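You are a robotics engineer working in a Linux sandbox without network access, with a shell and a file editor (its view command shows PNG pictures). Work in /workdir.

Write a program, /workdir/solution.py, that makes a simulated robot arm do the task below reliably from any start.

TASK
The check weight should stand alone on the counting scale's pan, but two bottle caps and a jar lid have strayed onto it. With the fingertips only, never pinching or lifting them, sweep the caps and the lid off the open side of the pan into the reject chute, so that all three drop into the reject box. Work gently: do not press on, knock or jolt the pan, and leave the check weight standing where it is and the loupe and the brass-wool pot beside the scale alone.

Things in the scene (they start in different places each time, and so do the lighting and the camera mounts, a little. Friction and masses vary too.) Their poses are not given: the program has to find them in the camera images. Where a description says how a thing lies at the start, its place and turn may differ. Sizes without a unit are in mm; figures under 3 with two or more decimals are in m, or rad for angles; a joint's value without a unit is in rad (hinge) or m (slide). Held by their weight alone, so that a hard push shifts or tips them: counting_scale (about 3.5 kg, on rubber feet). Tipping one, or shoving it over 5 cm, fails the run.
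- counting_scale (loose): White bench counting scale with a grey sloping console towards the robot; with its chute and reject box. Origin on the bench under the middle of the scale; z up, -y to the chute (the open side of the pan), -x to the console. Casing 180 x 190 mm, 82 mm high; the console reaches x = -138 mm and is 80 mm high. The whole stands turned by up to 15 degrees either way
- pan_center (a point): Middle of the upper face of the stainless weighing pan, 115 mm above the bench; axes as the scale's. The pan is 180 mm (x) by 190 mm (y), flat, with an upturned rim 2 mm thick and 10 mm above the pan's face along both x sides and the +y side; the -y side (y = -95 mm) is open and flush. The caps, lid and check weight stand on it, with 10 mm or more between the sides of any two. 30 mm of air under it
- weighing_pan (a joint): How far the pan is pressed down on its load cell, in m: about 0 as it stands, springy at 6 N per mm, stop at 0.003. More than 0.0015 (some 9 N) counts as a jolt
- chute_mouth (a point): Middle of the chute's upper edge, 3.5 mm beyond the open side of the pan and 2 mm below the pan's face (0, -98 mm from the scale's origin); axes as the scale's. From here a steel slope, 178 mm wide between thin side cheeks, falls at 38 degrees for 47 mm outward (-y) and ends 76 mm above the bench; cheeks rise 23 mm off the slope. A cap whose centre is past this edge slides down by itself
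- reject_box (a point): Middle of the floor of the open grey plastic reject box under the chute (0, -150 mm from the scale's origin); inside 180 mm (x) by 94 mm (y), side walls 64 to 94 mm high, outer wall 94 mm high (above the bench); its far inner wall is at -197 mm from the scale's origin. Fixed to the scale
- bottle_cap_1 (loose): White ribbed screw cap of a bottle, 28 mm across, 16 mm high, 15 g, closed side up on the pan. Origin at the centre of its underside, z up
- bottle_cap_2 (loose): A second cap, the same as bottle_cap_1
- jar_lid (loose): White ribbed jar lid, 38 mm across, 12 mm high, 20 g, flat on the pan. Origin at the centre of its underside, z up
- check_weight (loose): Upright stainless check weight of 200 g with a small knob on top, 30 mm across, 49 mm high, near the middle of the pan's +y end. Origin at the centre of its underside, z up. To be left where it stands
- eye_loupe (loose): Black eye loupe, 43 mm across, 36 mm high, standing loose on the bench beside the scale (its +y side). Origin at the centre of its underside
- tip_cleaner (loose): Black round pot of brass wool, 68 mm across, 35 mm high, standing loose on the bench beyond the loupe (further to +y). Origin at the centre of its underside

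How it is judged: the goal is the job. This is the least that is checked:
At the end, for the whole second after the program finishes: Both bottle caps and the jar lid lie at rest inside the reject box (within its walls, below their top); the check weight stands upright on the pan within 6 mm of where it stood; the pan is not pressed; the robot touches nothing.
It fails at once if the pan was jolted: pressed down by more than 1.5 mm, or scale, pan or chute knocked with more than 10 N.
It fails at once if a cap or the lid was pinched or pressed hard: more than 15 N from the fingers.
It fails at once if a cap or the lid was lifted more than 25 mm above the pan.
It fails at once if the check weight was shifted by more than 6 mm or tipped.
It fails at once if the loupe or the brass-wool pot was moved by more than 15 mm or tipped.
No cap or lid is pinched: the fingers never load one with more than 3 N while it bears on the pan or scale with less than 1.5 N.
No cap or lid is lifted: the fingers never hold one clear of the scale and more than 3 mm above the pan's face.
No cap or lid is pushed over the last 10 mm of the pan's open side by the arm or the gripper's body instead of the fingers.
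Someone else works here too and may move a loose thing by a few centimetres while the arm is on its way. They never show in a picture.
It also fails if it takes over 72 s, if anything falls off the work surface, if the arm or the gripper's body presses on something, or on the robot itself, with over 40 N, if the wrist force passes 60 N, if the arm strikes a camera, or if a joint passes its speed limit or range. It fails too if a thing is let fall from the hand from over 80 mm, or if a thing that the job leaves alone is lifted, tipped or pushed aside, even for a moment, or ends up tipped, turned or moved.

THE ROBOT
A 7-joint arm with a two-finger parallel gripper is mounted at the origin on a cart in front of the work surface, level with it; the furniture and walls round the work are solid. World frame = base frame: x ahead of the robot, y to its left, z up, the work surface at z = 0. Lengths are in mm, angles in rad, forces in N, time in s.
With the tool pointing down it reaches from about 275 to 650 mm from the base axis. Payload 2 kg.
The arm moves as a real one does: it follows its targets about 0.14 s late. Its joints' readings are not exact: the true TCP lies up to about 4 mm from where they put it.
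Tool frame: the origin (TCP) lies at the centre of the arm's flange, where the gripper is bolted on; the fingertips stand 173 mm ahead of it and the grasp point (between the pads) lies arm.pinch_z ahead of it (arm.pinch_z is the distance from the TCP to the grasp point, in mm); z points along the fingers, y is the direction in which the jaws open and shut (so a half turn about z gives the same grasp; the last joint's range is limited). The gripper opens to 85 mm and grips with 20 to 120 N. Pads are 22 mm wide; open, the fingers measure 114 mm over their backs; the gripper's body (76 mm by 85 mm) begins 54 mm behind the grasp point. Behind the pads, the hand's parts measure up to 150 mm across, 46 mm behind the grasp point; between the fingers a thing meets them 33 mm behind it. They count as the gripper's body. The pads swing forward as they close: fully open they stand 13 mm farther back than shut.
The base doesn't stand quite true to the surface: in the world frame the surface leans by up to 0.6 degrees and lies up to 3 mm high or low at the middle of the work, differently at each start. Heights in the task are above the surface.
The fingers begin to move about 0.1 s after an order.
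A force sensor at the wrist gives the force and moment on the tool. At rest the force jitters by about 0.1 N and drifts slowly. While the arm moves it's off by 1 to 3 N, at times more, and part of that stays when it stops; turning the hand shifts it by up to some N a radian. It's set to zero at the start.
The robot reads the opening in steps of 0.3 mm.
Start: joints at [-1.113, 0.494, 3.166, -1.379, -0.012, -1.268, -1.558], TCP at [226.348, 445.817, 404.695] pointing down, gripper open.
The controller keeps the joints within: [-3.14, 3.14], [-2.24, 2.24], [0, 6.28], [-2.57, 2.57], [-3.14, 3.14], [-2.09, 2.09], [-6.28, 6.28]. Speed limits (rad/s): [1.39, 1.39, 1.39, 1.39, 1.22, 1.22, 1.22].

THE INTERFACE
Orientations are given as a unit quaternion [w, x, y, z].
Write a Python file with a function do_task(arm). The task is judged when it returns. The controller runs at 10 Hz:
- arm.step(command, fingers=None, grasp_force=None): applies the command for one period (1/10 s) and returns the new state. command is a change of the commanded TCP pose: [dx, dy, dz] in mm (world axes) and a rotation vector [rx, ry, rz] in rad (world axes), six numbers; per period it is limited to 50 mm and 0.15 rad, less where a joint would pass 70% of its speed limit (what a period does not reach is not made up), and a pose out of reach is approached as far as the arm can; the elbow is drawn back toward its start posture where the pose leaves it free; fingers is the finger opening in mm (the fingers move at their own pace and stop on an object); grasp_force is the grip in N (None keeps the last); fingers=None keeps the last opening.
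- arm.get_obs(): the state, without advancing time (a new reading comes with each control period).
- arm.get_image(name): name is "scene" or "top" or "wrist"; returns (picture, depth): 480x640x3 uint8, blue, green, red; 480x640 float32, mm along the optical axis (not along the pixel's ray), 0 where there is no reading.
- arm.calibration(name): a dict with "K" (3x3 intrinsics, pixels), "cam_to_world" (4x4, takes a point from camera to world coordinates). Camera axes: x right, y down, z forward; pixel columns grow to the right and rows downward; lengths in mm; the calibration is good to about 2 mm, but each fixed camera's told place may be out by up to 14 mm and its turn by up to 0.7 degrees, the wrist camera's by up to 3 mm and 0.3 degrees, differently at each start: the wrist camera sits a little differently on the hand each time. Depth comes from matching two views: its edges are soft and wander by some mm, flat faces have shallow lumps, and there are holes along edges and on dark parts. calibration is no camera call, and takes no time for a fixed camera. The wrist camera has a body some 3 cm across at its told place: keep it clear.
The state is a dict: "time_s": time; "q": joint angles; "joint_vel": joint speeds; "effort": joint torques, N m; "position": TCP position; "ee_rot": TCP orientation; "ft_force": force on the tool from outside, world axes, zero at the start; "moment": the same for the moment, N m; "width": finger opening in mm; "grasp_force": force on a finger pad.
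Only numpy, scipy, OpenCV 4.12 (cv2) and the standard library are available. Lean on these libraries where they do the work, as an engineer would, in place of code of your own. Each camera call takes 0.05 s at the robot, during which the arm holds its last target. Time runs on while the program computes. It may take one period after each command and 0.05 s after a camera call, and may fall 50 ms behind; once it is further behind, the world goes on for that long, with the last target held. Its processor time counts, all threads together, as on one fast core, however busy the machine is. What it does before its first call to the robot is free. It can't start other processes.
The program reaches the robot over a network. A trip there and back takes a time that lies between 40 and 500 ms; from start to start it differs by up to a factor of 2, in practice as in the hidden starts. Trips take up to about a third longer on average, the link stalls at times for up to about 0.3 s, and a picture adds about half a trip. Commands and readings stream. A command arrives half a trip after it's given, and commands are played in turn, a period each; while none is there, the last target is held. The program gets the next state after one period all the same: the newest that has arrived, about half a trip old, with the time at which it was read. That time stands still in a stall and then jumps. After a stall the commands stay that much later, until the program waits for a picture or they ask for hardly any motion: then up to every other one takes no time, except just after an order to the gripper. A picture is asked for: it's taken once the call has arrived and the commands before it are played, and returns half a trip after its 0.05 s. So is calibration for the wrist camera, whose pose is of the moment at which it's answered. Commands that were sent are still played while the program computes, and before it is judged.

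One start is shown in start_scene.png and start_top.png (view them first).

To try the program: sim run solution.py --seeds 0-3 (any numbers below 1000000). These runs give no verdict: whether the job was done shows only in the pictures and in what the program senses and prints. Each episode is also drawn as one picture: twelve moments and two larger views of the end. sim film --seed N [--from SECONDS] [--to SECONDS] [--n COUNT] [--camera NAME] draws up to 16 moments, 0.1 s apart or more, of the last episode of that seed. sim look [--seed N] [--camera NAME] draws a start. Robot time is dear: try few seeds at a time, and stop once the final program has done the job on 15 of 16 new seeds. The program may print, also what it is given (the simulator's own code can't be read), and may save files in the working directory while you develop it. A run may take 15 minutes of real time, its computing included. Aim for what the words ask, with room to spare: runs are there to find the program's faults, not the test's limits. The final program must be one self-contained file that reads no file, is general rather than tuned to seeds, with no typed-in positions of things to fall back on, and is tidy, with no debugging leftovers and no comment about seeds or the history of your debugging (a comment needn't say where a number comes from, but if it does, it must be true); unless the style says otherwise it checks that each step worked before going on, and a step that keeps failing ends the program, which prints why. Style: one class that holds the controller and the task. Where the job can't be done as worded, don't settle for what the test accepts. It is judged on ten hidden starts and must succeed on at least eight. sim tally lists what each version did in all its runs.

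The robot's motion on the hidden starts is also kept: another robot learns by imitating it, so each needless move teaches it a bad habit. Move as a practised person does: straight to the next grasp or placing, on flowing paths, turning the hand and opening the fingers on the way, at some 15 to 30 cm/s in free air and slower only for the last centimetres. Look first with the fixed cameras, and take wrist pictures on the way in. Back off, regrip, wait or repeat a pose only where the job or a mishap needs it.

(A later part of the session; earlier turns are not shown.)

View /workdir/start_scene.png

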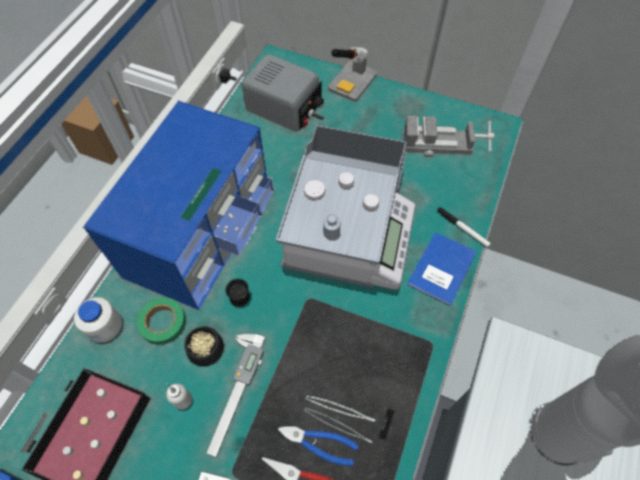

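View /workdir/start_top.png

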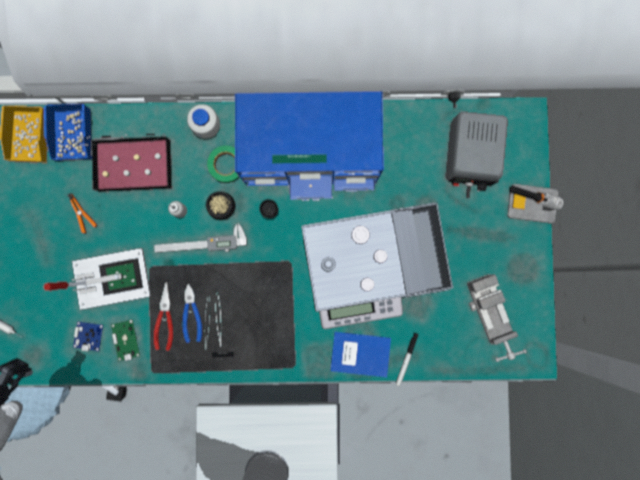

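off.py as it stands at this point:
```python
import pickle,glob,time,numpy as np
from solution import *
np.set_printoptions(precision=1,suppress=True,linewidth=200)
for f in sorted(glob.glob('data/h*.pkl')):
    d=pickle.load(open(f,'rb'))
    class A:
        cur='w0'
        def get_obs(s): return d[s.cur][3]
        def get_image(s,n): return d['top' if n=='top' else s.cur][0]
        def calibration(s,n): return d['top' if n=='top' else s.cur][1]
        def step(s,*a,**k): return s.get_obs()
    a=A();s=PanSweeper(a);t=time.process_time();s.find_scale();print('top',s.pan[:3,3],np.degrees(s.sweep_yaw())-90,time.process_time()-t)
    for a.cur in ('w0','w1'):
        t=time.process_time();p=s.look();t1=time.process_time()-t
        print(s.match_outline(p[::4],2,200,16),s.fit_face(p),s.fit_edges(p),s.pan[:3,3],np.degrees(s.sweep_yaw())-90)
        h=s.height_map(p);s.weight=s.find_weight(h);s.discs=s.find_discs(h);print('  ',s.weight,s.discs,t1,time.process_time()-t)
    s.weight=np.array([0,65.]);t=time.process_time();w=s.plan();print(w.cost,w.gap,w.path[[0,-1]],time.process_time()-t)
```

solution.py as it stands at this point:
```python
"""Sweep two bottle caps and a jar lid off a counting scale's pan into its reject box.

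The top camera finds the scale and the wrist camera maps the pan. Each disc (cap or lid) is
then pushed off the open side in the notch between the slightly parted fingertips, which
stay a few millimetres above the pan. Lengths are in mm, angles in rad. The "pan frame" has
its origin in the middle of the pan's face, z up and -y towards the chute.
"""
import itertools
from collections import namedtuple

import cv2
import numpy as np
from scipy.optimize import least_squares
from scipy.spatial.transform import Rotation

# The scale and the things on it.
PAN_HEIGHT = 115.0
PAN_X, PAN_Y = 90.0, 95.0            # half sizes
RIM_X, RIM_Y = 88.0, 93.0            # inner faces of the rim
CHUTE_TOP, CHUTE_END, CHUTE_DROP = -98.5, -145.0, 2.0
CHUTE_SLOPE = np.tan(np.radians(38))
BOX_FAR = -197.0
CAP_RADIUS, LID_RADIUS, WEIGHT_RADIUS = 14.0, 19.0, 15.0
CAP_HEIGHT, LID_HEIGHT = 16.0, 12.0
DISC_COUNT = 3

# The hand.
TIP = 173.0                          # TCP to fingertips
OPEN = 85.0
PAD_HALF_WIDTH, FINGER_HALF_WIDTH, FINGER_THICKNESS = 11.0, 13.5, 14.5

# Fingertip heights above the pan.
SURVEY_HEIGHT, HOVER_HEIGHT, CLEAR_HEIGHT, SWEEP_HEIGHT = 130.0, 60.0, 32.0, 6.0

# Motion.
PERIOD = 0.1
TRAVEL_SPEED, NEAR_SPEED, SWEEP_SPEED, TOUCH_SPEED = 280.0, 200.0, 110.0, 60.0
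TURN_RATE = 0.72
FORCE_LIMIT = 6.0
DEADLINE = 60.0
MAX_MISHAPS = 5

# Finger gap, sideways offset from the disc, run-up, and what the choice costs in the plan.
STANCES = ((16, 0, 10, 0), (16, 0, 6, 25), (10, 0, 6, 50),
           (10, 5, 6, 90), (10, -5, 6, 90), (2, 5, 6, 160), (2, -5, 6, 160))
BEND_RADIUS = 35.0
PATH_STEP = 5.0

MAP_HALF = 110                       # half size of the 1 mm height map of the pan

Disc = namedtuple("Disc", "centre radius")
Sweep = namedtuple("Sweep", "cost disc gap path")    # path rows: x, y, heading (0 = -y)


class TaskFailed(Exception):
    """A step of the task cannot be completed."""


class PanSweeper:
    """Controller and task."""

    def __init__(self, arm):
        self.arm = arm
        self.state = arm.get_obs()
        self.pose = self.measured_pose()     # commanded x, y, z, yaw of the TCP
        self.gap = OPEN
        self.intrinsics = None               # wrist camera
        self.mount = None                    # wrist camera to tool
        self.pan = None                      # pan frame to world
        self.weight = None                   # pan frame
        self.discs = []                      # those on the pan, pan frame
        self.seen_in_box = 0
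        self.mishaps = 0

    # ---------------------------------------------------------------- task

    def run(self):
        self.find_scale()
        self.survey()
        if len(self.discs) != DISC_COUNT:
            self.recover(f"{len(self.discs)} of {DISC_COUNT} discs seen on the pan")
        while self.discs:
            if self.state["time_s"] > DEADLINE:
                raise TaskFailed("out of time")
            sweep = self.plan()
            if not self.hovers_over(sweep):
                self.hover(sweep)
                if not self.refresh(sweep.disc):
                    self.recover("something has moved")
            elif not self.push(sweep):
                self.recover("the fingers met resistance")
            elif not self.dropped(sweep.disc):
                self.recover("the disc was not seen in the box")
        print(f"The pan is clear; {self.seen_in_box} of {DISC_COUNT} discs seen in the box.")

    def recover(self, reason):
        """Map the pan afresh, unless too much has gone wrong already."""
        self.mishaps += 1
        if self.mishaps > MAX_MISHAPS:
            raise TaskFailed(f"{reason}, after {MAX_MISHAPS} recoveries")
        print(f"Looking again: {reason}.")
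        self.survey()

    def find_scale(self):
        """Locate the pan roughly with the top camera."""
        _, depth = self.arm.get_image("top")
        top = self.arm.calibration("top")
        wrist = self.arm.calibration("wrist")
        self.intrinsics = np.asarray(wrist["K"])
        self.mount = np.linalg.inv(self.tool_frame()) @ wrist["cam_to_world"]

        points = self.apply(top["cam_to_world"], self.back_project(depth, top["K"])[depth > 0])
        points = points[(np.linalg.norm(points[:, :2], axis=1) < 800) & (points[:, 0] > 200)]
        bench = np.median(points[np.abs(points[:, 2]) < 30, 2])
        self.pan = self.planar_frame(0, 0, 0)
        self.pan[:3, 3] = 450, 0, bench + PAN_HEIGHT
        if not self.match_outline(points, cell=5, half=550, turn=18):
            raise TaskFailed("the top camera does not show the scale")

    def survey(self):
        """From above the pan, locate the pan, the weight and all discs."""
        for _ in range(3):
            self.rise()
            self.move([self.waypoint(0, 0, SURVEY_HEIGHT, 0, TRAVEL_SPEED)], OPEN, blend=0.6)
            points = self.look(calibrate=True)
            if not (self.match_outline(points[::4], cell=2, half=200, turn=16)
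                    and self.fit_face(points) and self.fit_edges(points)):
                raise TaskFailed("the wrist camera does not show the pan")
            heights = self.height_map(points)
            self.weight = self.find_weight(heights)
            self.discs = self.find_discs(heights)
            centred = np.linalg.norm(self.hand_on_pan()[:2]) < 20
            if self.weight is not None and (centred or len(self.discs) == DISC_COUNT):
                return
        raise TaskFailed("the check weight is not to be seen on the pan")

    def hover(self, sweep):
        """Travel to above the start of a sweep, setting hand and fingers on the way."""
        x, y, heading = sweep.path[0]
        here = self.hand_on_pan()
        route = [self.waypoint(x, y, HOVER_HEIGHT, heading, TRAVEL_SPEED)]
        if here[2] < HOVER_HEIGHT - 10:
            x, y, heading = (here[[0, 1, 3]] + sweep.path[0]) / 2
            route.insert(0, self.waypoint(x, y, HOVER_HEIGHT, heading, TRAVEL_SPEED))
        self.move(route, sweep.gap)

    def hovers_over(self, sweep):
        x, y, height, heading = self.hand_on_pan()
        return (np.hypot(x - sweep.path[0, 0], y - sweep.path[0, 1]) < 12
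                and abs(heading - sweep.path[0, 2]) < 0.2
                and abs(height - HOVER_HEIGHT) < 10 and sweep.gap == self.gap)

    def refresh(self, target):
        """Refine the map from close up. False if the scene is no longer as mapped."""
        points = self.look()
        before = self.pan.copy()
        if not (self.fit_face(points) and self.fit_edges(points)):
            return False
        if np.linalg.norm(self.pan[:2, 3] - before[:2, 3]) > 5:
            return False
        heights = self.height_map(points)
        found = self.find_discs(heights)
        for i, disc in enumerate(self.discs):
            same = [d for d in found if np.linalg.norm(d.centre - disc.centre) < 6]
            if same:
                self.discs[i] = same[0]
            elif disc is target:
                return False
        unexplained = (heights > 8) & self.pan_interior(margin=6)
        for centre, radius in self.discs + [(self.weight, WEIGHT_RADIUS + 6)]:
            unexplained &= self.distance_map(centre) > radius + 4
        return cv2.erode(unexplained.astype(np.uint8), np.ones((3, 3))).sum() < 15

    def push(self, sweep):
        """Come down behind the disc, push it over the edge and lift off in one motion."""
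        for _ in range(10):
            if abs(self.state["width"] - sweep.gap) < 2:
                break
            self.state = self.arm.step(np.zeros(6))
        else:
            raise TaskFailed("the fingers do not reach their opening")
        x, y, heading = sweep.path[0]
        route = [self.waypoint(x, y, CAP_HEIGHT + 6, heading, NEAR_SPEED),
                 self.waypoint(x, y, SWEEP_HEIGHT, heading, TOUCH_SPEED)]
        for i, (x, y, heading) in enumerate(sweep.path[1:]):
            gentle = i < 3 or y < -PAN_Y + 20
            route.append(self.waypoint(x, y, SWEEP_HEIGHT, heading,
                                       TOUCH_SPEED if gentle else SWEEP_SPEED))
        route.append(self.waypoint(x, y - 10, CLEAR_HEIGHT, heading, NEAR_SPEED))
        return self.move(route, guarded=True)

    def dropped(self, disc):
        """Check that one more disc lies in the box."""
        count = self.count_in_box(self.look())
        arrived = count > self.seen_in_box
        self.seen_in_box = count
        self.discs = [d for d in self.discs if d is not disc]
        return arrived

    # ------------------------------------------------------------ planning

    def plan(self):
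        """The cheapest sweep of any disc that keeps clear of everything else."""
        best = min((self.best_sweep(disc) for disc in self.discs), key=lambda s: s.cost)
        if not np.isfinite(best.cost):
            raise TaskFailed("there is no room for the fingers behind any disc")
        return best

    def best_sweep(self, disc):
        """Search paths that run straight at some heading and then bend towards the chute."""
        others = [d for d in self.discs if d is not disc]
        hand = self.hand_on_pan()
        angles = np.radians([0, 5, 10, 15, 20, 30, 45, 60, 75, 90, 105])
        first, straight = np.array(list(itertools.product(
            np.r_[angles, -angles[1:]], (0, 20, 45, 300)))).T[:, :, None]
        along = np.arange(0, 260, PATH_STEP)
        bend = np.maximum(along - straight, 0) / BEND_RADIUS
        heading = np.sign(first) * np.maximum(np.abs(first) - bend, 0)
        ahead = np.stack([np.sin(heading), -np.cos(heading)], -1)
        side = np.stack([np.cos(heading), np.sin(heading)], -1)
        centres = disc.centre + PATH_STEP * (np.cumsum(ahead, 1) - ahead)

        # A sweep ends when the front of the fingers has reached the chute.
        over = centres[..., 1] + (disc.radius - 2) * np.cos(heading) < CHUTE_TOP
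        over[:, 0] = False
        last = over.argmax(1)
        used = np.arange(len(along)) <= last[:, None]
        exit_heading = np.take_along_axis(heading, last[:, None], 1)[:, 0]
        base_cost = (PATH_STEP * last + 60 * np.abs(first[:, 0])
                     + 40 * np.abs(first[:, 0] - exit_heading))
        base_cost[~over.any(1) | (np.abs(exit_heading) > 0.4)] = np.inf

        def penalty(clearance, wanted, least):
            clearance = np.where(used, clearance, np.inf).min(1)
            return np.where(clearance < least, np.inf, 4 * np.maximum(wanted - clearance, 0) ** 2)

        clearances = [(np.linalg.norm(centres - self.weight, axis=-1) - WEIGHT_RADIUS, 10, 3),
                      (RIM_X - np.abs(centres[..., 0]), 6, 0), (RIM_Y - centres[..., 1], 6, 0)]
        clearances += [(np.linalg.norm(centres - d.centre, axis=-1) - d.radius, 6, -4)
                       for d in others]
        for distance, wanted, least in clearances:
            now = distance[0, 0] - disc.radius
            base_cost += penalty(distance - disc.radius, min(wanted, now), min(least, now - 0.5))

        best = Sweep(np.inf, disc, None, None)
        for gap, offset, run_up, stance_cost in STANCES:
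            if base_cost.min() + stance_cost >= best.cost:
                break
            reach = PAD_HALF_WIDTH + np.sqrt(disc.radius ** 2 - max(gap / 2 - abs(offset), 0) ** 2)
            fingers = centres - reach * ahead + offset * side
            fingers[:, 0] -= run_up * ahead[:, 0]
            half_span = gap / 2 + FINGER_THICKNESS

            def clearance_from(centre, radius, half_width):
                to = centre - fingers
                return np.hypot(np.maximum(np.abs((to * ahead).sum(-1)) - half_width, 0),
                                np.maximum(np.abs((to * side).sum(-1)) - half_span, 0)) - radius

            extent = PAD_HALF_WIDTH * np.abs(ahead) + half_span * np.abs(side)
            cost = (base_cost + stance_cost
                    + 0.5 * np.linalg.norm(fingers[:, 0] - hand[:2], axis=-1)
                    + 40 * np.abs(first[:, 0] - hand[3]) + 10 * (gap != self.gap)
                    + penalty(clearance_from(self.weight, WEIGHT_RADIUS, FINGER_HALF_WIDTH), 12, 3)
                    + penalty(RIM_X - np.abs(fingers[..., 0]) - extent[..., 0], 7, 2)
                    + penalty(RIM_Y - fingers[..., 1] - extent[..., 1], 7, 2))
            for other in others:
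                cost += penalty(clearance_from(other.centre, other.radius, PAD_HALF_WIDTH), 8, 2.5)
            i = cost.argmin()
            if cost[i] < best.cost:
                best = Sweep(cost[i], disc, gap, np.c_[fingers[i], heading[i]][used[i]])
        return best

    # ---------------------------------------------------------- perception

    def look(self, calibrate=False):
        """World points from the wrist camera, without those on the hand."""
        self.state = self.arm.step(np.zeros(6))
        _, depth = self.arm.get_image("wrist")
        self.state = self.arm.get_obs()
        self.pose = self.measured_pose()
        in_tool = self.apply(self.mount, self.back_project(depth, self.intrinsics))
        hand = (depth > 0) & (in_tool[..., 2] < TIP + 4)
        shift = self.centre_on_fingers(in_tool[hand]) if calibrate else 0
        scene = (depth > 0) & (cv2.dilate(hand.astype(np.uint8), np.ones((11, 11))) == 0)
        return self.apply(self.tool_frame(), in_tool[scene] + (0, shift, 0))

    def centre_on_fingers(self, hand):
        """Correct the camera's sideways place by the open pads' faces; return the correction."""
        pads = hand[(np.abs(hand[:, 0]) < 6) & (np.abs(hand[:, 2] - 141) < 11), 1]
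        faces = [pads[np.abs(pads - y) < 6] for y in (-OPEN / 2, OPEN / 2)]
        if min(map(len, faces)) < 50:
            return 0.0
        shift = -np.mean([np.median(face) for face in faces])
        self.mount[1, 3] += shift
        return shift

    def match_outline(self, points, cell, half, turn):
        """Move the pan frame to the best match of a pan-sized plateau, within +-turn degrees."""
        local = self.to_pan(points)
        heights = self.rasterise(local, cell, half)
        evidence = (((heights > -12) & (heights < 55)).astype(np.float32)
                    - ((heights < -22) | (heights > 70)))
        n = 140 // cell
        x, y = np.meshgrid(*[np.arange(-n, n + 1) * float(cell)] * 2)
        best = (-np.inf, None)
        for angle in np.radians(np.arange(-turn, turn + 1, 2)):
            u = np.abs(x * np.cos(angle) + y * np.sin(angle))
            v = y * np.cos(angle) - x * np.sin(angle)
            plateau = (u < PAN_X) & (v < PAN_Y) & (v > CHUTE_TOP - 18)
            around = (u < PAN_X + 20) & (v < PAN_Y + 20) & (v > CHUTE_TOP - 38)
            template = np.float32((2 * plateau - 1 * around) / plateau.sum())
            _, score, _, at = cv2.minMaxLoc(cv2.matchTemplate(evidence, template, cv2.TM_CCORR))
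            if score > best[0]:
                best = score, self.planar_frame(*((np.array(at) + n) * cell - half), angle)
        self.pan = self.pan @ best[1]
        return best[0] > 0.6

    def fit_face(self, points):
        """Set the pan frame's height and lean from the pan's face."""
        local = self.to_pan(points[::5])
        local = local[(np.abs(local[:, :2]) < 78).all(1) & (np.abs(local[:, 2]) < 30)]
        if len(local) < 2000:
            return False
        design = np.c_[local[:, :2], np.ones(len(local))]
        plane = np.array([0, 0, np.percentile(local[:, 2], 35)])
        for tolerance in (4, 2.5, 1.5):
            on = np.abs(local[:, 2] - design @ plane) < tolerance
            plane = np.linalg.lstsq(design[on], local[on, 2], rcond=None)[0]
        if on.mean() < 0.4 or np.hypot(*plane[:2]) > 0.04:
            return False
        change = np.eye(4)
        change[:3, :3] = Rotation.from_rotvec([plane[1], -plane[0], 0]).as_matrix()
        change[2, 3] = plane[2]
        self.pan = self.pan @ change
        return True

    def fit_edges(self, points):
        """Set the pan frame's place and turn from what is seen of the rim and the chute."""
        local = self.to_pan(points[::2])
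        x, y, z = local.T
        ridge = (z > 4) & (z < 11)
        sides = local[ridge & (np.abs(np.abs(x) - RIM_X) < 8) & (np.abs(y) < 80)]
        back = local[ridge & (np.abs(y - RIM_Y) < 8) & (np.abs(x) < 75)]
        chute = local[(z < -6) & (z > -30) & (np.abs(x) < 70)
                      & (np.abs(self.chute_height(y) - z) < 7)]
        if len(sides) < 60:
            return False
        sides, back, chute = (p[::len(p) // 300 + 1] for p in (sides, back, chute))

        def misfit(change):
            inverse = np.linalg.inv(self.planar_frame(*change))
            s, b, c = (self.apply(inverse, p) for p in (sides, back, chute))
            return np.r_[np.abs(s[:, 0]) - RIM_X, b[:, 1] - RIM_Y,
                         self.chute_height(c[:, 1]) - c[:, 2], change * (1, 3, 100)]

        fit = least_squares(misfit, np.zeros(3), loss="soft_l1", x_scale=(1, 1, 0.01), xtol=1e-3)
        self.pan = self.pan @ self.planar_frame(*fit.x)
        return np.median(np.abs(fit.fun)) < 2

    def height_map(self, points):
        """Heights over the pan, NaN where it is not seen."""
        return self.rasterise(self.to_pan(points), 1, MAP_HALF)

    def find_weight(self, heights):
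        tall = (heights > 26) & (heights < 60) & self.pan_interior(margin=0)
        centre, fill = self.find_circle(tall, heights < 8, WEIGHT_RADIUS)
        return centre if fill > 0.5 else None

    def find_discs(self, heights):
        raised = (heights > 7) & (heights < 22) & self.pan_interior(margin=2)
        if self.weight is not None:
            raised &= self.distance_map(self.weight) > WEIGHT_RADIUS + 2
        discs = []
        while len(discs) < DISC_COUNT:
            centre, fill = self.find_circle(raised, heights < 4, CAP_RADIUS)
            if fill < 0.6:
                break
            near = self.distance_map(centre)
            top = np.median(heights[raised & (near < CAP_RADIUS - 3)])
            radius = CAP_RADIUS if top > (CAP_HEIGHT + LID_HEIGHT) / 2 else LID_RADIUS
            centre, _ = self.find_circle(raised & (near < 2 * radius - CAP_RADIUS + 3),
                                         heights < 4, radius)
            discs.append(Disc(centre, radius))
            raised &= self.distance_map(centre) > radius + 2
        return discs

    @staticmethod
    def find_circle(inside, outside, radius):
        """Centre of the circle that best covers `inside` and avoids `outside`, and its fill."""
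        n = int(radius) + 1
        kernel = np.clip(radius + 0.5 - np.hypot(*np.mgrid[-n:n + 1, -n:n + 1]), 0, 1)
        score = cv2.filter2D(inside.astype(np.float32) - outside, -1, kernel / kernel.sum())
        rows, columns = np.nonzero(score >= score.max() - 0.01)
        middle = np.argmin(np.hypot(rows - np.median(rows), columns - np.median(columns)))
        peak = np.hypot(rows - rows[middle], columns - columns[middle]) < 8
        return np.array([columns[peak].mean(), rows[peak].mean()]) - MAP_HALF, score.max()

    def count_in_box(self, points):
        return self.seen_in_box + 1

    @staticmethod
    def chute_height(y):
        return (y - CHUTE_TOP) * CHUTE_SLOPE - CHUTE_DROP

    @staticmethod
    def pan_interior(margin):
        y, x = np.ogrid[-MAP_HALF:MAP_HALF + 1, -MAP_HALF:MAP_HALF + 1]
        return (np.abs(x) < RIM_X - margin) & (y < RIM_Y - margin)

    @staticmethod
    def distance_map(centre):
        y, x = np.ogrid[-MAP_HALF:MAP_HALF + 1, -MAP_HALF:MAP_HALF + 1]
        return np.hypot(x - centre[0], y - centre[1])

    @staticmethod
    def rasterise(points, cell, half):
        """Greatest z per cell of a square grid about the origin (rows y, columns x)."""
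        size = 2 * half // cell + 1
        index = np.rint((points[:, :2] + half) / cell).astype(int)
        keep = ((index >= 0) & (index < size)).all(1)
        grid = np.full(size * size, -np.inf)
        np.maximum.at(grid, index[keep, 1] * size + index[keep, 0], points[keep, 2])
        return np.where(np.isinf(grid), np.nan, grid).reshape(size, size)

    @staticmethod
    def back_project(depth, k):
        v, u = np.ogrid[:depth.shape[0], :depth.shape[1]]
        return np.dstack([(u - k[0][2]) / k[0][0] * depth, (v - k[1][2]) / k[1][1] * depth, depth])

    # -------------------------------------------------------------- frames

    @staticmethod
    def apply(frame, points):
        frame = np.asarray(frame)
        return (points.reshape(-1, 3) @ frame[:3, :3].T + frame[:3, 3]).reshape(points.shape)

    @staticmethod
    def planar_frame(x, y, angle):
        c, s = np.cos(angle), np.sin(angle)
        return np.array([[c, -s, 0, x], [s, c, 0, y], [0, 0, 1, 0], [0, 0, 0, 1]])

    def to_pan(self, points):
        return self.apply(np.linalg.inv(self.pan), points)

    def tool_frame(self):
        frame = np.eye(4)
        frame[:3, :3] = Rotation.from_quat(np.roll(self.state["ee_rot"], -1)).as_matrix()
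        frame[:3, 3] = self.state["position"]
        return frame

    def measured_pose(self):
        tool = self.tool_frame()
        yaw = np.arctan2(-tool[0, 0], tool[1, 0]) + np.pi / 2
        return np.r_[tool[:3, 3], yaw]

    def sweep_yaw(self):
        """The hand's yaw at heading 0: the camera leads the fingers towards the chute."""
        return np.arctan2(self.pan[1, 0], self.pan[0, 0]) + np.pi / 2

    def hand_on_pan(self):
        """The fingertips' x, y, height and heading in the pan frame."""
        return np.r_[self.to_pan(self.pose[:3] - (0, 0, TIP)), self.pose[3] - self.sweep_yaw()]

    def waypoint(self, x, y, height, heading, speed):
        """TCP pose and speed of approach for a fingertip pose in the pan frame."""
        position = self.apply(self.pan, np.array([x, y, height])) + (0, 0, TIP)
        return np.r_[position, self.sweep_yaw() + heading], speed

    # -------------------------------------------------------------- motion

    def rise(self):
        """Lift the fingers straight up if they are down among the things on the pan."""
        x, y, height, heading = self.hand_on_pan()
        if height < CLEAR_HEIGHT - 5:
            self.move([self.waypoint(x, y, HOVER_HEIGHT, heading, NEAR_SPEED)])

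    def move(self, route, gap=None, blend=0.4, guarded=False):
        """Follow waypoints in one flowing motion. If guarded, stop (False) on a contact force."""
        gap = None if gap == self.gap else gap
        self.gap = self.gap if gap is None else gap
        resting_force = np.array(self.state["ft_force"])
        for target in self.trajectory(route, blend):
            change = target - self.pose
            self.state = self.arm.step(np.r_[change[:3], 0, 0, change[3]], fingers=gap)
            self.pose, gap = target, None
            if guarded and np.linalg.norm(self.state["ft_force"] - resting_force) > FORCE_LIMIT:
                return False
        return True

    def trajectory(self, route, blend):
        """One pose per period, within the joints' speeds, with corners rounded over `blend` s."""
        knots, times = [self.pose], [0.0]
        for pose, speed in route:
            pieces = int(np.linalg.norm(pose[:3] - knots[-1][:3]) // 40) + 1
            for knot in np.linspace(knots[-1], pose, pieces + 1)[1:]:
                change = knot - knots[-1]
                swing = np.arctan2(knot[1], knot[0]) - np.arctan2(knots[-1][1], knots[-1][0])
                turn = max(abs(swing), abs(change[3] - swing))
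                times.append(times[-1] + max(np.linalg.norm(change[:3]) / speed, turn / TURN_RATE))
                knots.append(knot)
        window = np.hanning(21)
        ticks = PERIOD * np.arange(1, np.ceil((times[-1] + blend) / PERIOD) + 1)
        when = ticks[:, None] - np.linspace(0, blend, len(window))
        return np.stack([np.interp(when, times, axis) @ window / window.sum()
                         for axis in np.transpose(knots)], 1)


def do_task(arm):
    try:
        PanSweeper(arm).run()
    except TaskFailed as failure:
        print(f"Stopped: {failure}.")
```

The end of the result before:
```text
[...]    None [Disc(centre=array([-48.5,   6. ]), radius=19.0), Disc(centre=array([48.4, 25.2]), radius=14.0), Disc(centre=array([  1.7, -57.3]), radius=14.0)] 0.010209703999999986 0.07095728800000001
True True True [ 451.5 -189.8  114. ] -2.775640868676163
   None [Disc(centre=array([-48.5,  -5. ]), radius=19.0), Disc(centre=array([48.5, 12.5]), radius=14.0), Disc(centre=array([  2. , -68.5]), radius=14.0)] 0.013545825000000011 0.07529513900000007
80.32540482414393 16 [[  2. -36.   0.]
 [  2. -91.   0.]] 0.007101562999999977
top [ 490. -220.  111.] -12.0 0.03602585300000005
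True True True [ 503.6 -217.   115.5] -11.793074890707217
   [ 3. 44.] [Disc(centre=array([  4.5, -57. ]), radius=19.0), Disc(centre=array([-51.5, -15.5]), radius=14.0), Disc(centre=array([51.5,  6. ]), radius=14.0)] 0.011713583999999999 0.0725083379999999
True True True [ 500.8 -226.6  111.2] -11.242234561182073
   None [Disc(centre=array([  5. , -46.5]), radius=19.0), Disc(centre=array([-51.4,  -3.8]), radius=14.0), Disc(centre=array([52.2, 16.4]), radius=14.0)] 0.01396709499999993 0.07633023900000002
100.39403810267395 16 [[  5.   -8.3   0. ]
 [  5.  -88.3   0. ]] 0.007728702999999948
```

```bash
cd /workdir; python3 - <<'E'
s=open('solution.py').read()
s=s.replace('''    def match_outline(self, points, cell, half, turn):''','''    def match_outline(self, points, camera, cell, half, turn):''')
s=s.replace('''        local = self.to_pan(points)
        heights = self.rasterise(local, cell, half)
''','''        local, eye = self.to_pan(points), self.to_pan(camera[:3, 3])
        # A point below the pan's level counts where its ray passed through that level.
        low = local[:, 2] < 0
        local[low, :2] = eye[:2] + (local[low, :2] - eye[:2]) * eye[2] / (eye[2] - local[low, 2:])
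        heights = self.rasterise(local, cell, half)
''')
s=s.replace('''self.match_outline(points, cell=5''','''self.match_outline(points, top["cam_to_world"], cell=5''')
s=s.replace('''            if not (self.match_outline(points[::4], cell=2''','''            camera = self.tool_frame() @ self.mount
            if not (self.match_outline(points[::4], camera, cell=2''')
open('solution.py','w').write(s)
E
sed -i 's/p\[::4\],2/p[::4],s.tool_frame()@s.mount,2/' off.py;  OMP_NUM_THREADS=1 OPENBLAS_NUM_THREADS=1 python3 off.py
```

```text
top [ 430.  -240.   116.3] 2.0 0.047869359
True True True [ 426.3 -228.8  112.7] 2.876016731237897
   [ 2. 59.] [Disc(centre=array([-54.5,  -4. ]), radius=19.0), Disc(centre=array([52. ,  5.2]), radius=14.0), Disc(centre=array([  2.7, -56.3]), radius=14.0)] 0.01916975700000001 0.08817565399999994
True True True [ 426.  -227.1  108.4] 2.910919351340624
   None [Disc(centre=array([-55.7,  -2.7]), radius=19.0), Disc(centre=array([51.6,  4.9]), radius=14.0), Disc(centre=array([  2.3, -54.7]), radius=14.0)] 0.012279724999999964 0.07803521999999996
107.3739031559417 16 [[  2.3 -22.2   0. ]
 [  2.3 -92.2   0. ]] 0.007284183000000111
top [ 470.  -170.   112.4] -6.0 0.04643712699999991
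True True True [ 472.6 -172.9  113.6] -5.36719194772256
   None [Disc(centre=array([52. , 22.5]), radius=19.0), Disc(centre=array([-55.5,  -5.5]), radius=14.0), Disc(centre=array([ -6., -40.]), radius=14.0)] 0.011258824 0.07435215900000003
True True True [ 474.  -153.1  109.5] -5.78532517594148
   None [Disc(centre=array([50.7,  4.7]), radius=19.0), Disc(centre=array([ -5.5, -58.5]), radius=14.0), Disc(centre=array([-55.8, -24.2]), radius=14.0)] 0.011998924000000022 0.07558714900000008
80.01421682264558 16 [[ -5.5 -26.    0. ]
 [ -5.5 -91.    0. ]] 0.007078442999999934
top [ 450.  -210.   114.7] -6.0 0.03770112400000003
True True True [ 451.7 -203.6  117.4] -2.9007775317481475
   None [Disc(centre=array([-48.,   6.]), radius=19.0), Disc(centre=array([48.5, 24.5]), radius=14.0), Disc(centre=array([  1.7, -57.3]), radius=14.0)] 0.01131285500000001 0.07429420899999994
True True True [ 450.7 -196.9  113.9] -1.4499169210726706
   None [Disc(centre=array([-47.7,   3.3]), radius=19.0), Disc(centre=array([49. , 18.2]), radius=14.0), Disc(centre=array([  1. , -61.5]), radius=14.0)] 0.011582635000000008 0.07650627900000007
86.23716326576334 16 [[  1. -29.   0.]
 [  1. -89.   0.]] 0.007385761999999962
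top [ 490. -220.  111.] -10.0 0.03758673500000009
True True True [ 502.9 -218.8  115.5] -11.539902137120393
   [ 3.7 45.7] [Disc(centre=array([  5. , -55.5]), radius=19.0), Disc(centre=array([-51.3, -13.3]), radius=14.0), Disc(centre=array([51.5,  8. ]), radius=14.0)] 0.011070013999999961 0.07474689800000012
True True True [ 501.  -226.3  111.2] -11.121939530601821
   None [Disc(centre=array([  4.5, -47. ]), radius=19.0), Disc(centre=array([-51.9,  -3.7]), radius=14.0), Disc(centre=array([52.2, 16.2]), radius=14.0)] 0.017146857000000182 0.08167907200000002
100.45287678670195 16 [[  4.5  -8.8   0. ]
 [  4.5 -88.8   0. ]] 0.0077885130000001634
```

```bash
cd /workdir; python3 mkdev.py; sim run dev.py --seeds 0-3
```

```text
seed 0: ran (17.57 s, 0.26 s of it while the program computed)
  peaks (forces smoothed over 0.04 s; joint_speed as a share of its limit): {'wrist_N': 1.51, 'joint_speed': 0.64}
  printed:
    0.0 top pan [ 470.  -220.   122.5] -16.0 w None []
    4.0 survey pan [ 463.6 -218.   116.7] -13.3 w [ 0.5 55. ] [([55.5, -23.0], 19), ([-50.1, 20.9], 14), ([0.0, -41.5], 14)]
    5.2 refresh True pan [ 463.5 -218.2  116.6] -13.2 w [ 0.5 55. ] [([55.0, -23.5], 19), ([-50.1, 20.9], 14), ([0.5, -40.5], 14)]
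       push [  0.5 -40.5] gap 16 cost 75 head [0. 0.]
       minh 6.2 dF [0.8 0.6 1.5]
       box 1
    9.0 refresh True pan [ 463.8 -218.7  116.9] -13.3 w [ 0.5 55. ] [([54.5, -23.5], 19), ([-49.8, 20.4], 14)]
       push [ 54.5 -23.5] gap 16 cost 95 head [0. 0.]
       minh 5.9 dF [0.8 0.9 1. ]
       box 2
    13.2 refresh True pan [ 463.2 -218.   116.6] -13.2 w [ 0.5 55. ] [([-49.5, 21.5], 14)]
       push [-49.5  21.5] gap 16 cost 135 head [0. 0.]
       minh 5.7 dF [0.9 0.8 1.1]
       box 3
    The pan is clear; 3 of 3 discs seen in the box.
    /workdir/data/r14082658.pkl mount [-57.2  12.3  19.2]
seed 1: ran (18.38 s, 0.26 s of it while the program computed)
  peaks (forces smoothed over 0.04 s; joint_speed as a share of its limit): {'wrist_N': 1.53, 'joint_speed': 0.61}
  printed:
    0.0 top pan [ 470.  -135.   109.3] 16.0 w None []
    4.4 survey pan [ 478.2 -146.4  113.8] 13.7 w [-1.5 54.5] [([1.0, -58.0], 19), ([52.5, 14.5], 14), ([-53.7, -3.7], 14)]
    5.6 refresh True pan [ 479.2 -147.3  114.1] 13.5 w [-1.5 54.5] [([0.0, -57.0], 19), ([52.5, 14.5], 14), ([-55.0, -3.5], 14)]
       push [  0. -57.] gap 16 cost 60 head [0. 0.]
       minh 6.2 dF [0.7 1.  1. ]
       box 1
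    9.4 refresh True pan [ 478.4 -146.9  113.6] 13.2 w [-1.5 54.5] [([51.0, 15.5], 14), ([-53.5, -3.5], 14)]
       push [-53.5  -3.5] gap 16 cost 110 head [0. 0.]
       minh 5.8 dF [0.9 1.1 0.9]
       box 2
    13.9 refresh True pan [ 479.6 -147.7  114.2] 13.4 w [-1.5 54.5] [([50.3, 14.7], 14)]
       push [50.3 14.7] gap 16 cost 131 head [0. 0.]
       minh 6.0 dF [0.8 1.  1.3]
       box 3
    The pan is clear; 3 of 3 discs seen in the box.
    /workdir/data/r14083459.pkl mount [-57.2   9.   19.2]
seed 2: ran (5.79 s, 0.11 s of it while the program computed)
  peaks (forces smoothed over 0.04 s; joint_speed as a share of its limit): {'wrist_N': 1.25, 'joint_speed': 0.64}
  printed:
    0.0 top pan [ 475.  -215.   126.9] -10.0 w None []
    Stopped the wrist camera does not show the pan
    /workdir/data/r14071777.pkl mount [-57.2  11.5  19.2]
seed 3: ran (18.21 s, 0.21 s of it while the program computed)
  peaks (forces smoothed over 0.04 s; joint_speed as a share of its limit): {'wrist_N': 1.52, 'joint_speed': 0.65}
  printed:
    0.0 top pan [ 430.  -240.   116.3] 2.0 w None []
    4.4 survey pan [ 425.2 -226.7  113. ] 3.1 w [ 1.5 58. ] [([-55.0, -2.5], 19), ([3.0, -55.5], 14), ([51.4, 5.2], 14)]
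    5.6 refresh True pan [ 425.6 -226.5  112.8] 2.9 w [ 1.5 58. ] [([-55.0, -4.0], 19), ([2.6, -55.8], 14), ([51.4, 5.2], 14)]
       push [  2.6 -55.8] gap 16 cost 55 head [0. 0.]
       minh 6.2 dF [0.6 0.9 1.1]
       box 1
    9.4 refresh True pan [ 424.7 -226.4  112.3] 2.9 w [ 1.5 58. ] [([-54.5, -2.5], 19), ([52.4, 4.8], 14)]
       push [-54.5  -2.5] gap 16 cost 115 head [0. 0.]
       minh 5.8 dF [1.  1.1 1.5]
       box 2
    13.8 refresh True pan [ 425.6 -227.8  112.8] 3.1 w [ 1.5 58. ] [([51.3, 4.7], 14)]
       push [51.3  4.7] gap 16 cost 120 head [0. 0.]
       minh 6.0 dF [1.  1.2 1. ]
       box 3
    The pan is clear; 3 of 3 discs seen in the box.
    /workdir/data/r14082744.pkl mount [-57.2  11.1  19.2]
seed 0 drawn, picture: /workdir/pics/film_11_0.png
seed 1 drawn, picture: /workdir/pics/film_11_1.png
seed 2 drawn, picture: /workdir/pics/film_11_2.png
seed 3 drawn, picture: /workdir/pics/film_11_3.png
4 run
```

```bash
cd /workdir; cat > vp.py <<'E'
import pickle,numpy as np,cv2,sys
from solution import *
S=PanSweeper
t=[]
for a in sys.argv[1:]:
    f,ks=a.split(':');d=pickle.load(open(f'data/r{f}.pkl','rb'))
    for k in ks.split(','):
        p=d['pics'][int(k)]
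        if p['n']!='wrist': t.append(np.hstack([p['im'],p['im']]));continue
        s=S.__new__(S);s.state=p['o'];s.pan=p['pan']
        L=s.to_pan(s.apply(s.tool_frame()@p['mount'],s.back_project(p['dep'],p['K'])))
        z=cv2.applyColorMap(np.clip((L[...,2]+120)*3%256,0,255).astype('u1'),cv2.COLORMAP_TURBO);z[p['dep']==0]=0
        t.append(np.hstack([p['im'],z]))
if len(t)>3:
    t+= [t[0]*0]*(len(t)%2); im=cv2.resize(np.vstack([np.hstack(t[i:i+2]) for i in range(0,len(t),2)]),None,fx=.7,fy=.7,interpolation=cv2.INTER_AREA)
else: im=np.vstack(t)
cv2.imwrite('a.png',im)
E
python3 vp.py 14071777:1 14082658:3,5,7 14083459:1,7 14082744:6,7
```

View /workdir/a.png

View /workdir/pics/film_11_0.png

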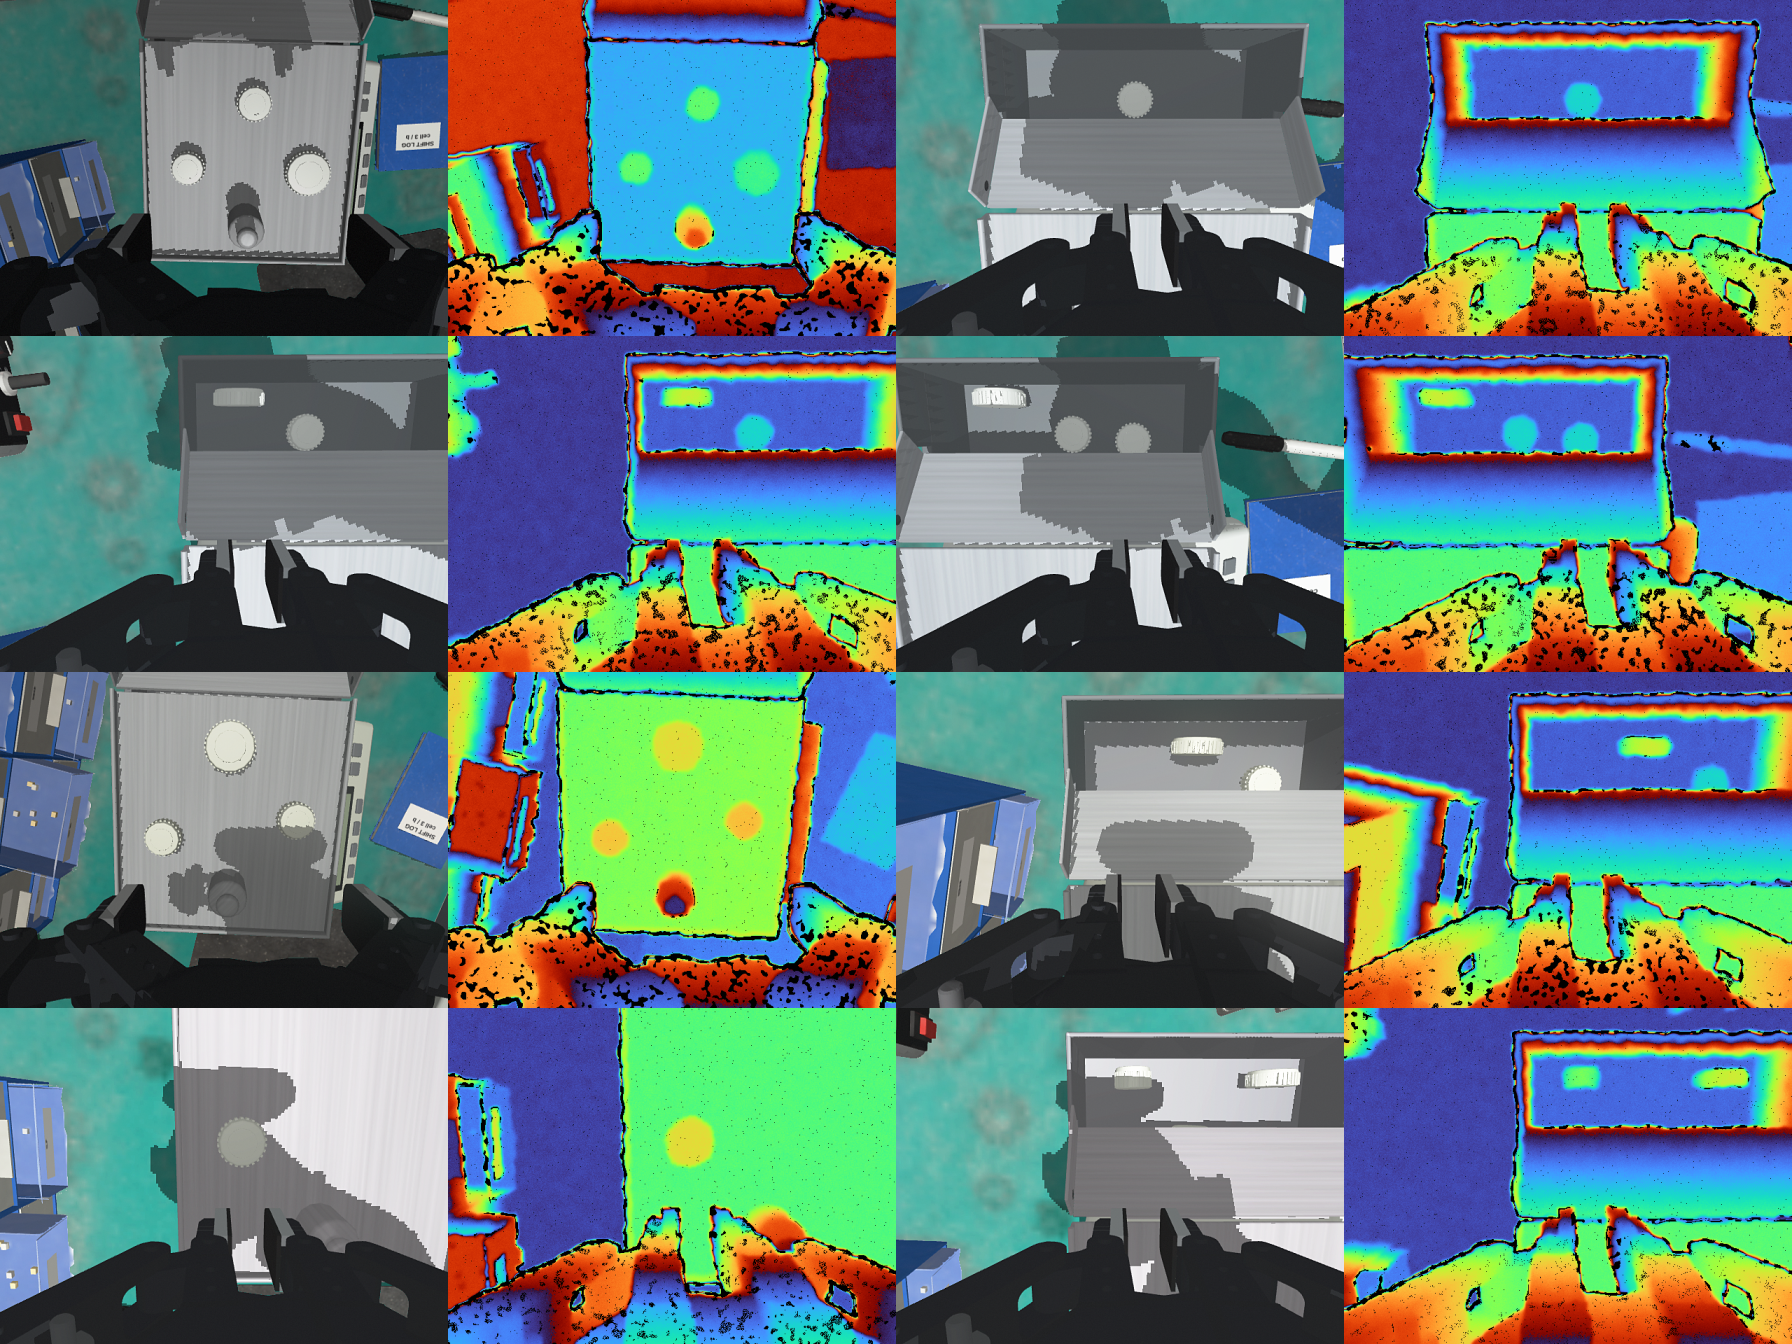

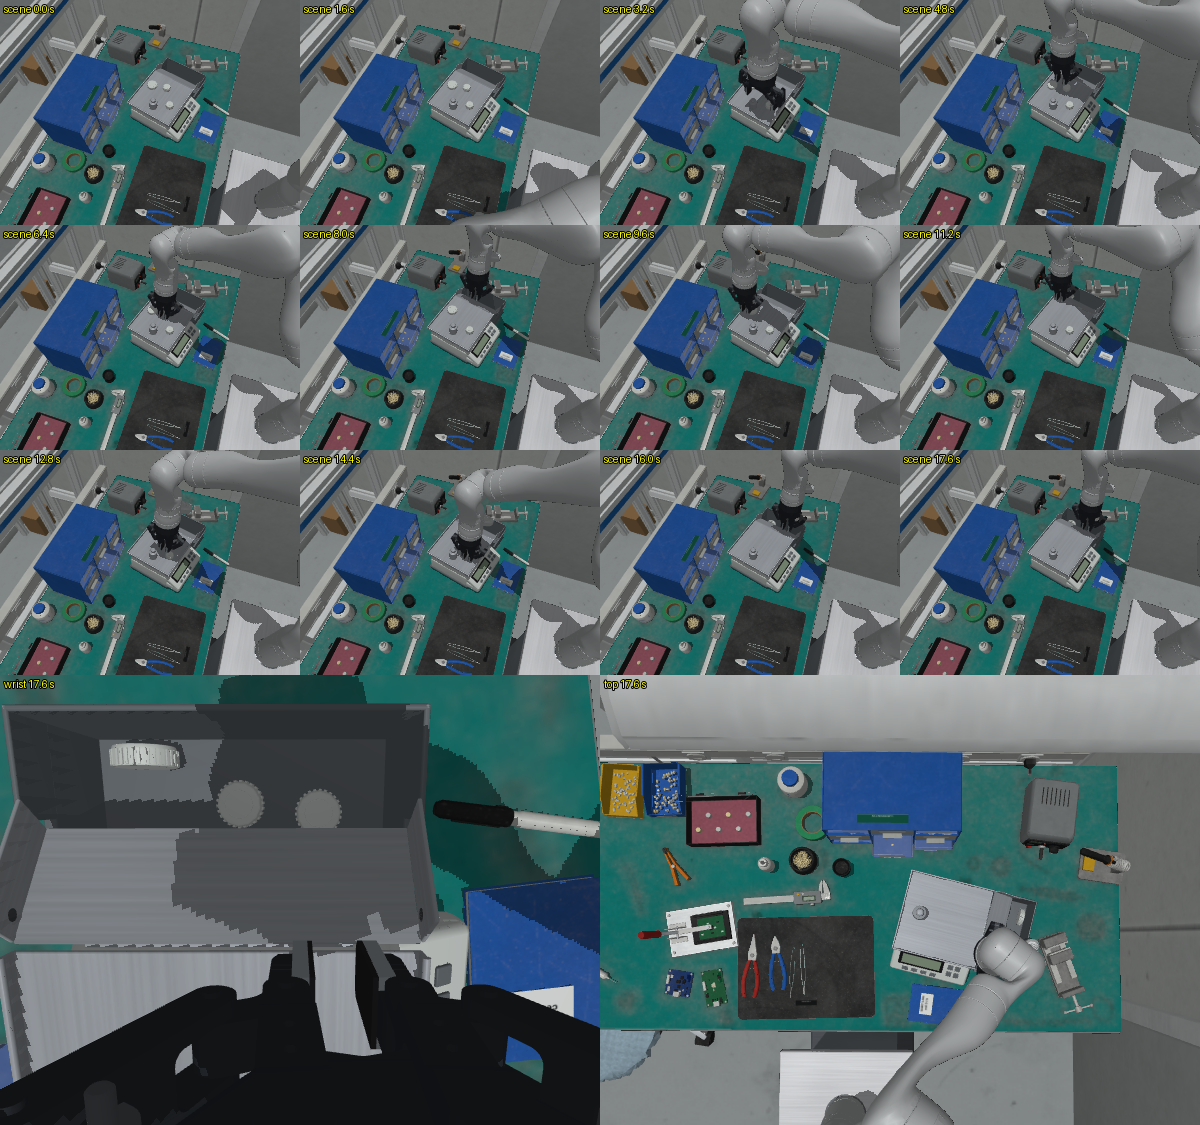

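```bash
cd /workdir; cat > off2.py <<'E'
import pickle,glob,time,numpy as np
from solution import *
np.set_printoptions(precision=1,suppress=True,linewidth=200)
T=[]
for f in sorted(glob.glob('data/[gh]*.pkl')):
    d=pickle.load(open(f,'rb'))
    class A:
        def get_obs(s): return d['w0'][3] if 'w0' in d else d['obs']
        def get_image(s,n): return d[n][0]
        def calibration(s,n): return d['top'][1]
    s=PanSweeper(A());s.find_scale()
    (im,dep),c=d.get('scene2') or d['scene']
    p=s.apply(c['cam_to_world'],s.back_project(dep,c['K'])[dep>0])
    s.fit_face(p)
    print(s.match_outline(p,c['cam_to_world'],2,200,6),s.fit_face(p))
    h=s.rasterise(s.to_pan(p),2,130)
    z=cv2.applyColorMap(np.clip(np.nan_to_num(h+5)*10,0,255).astype('u1'),cv2.COLORMAP_TURBO);z[np.isnan(h)]=0
    T.append(cv2.resize(z,None,fx=3,fy=3,interpolation=0))
T.append(T[0]*0)
cv2.imwrite('b.png',np.vstack([np.hstack(T[:4]),np.hstack(T[4:])]))
E
python3 off2.py;  python3 vp.py 14083459:3,5,7 14082744:3,5,7
```

View /workdir/b.png

View /workdir/a.png

```text
True False
True False
False False
True False
True False
True False
True False
```

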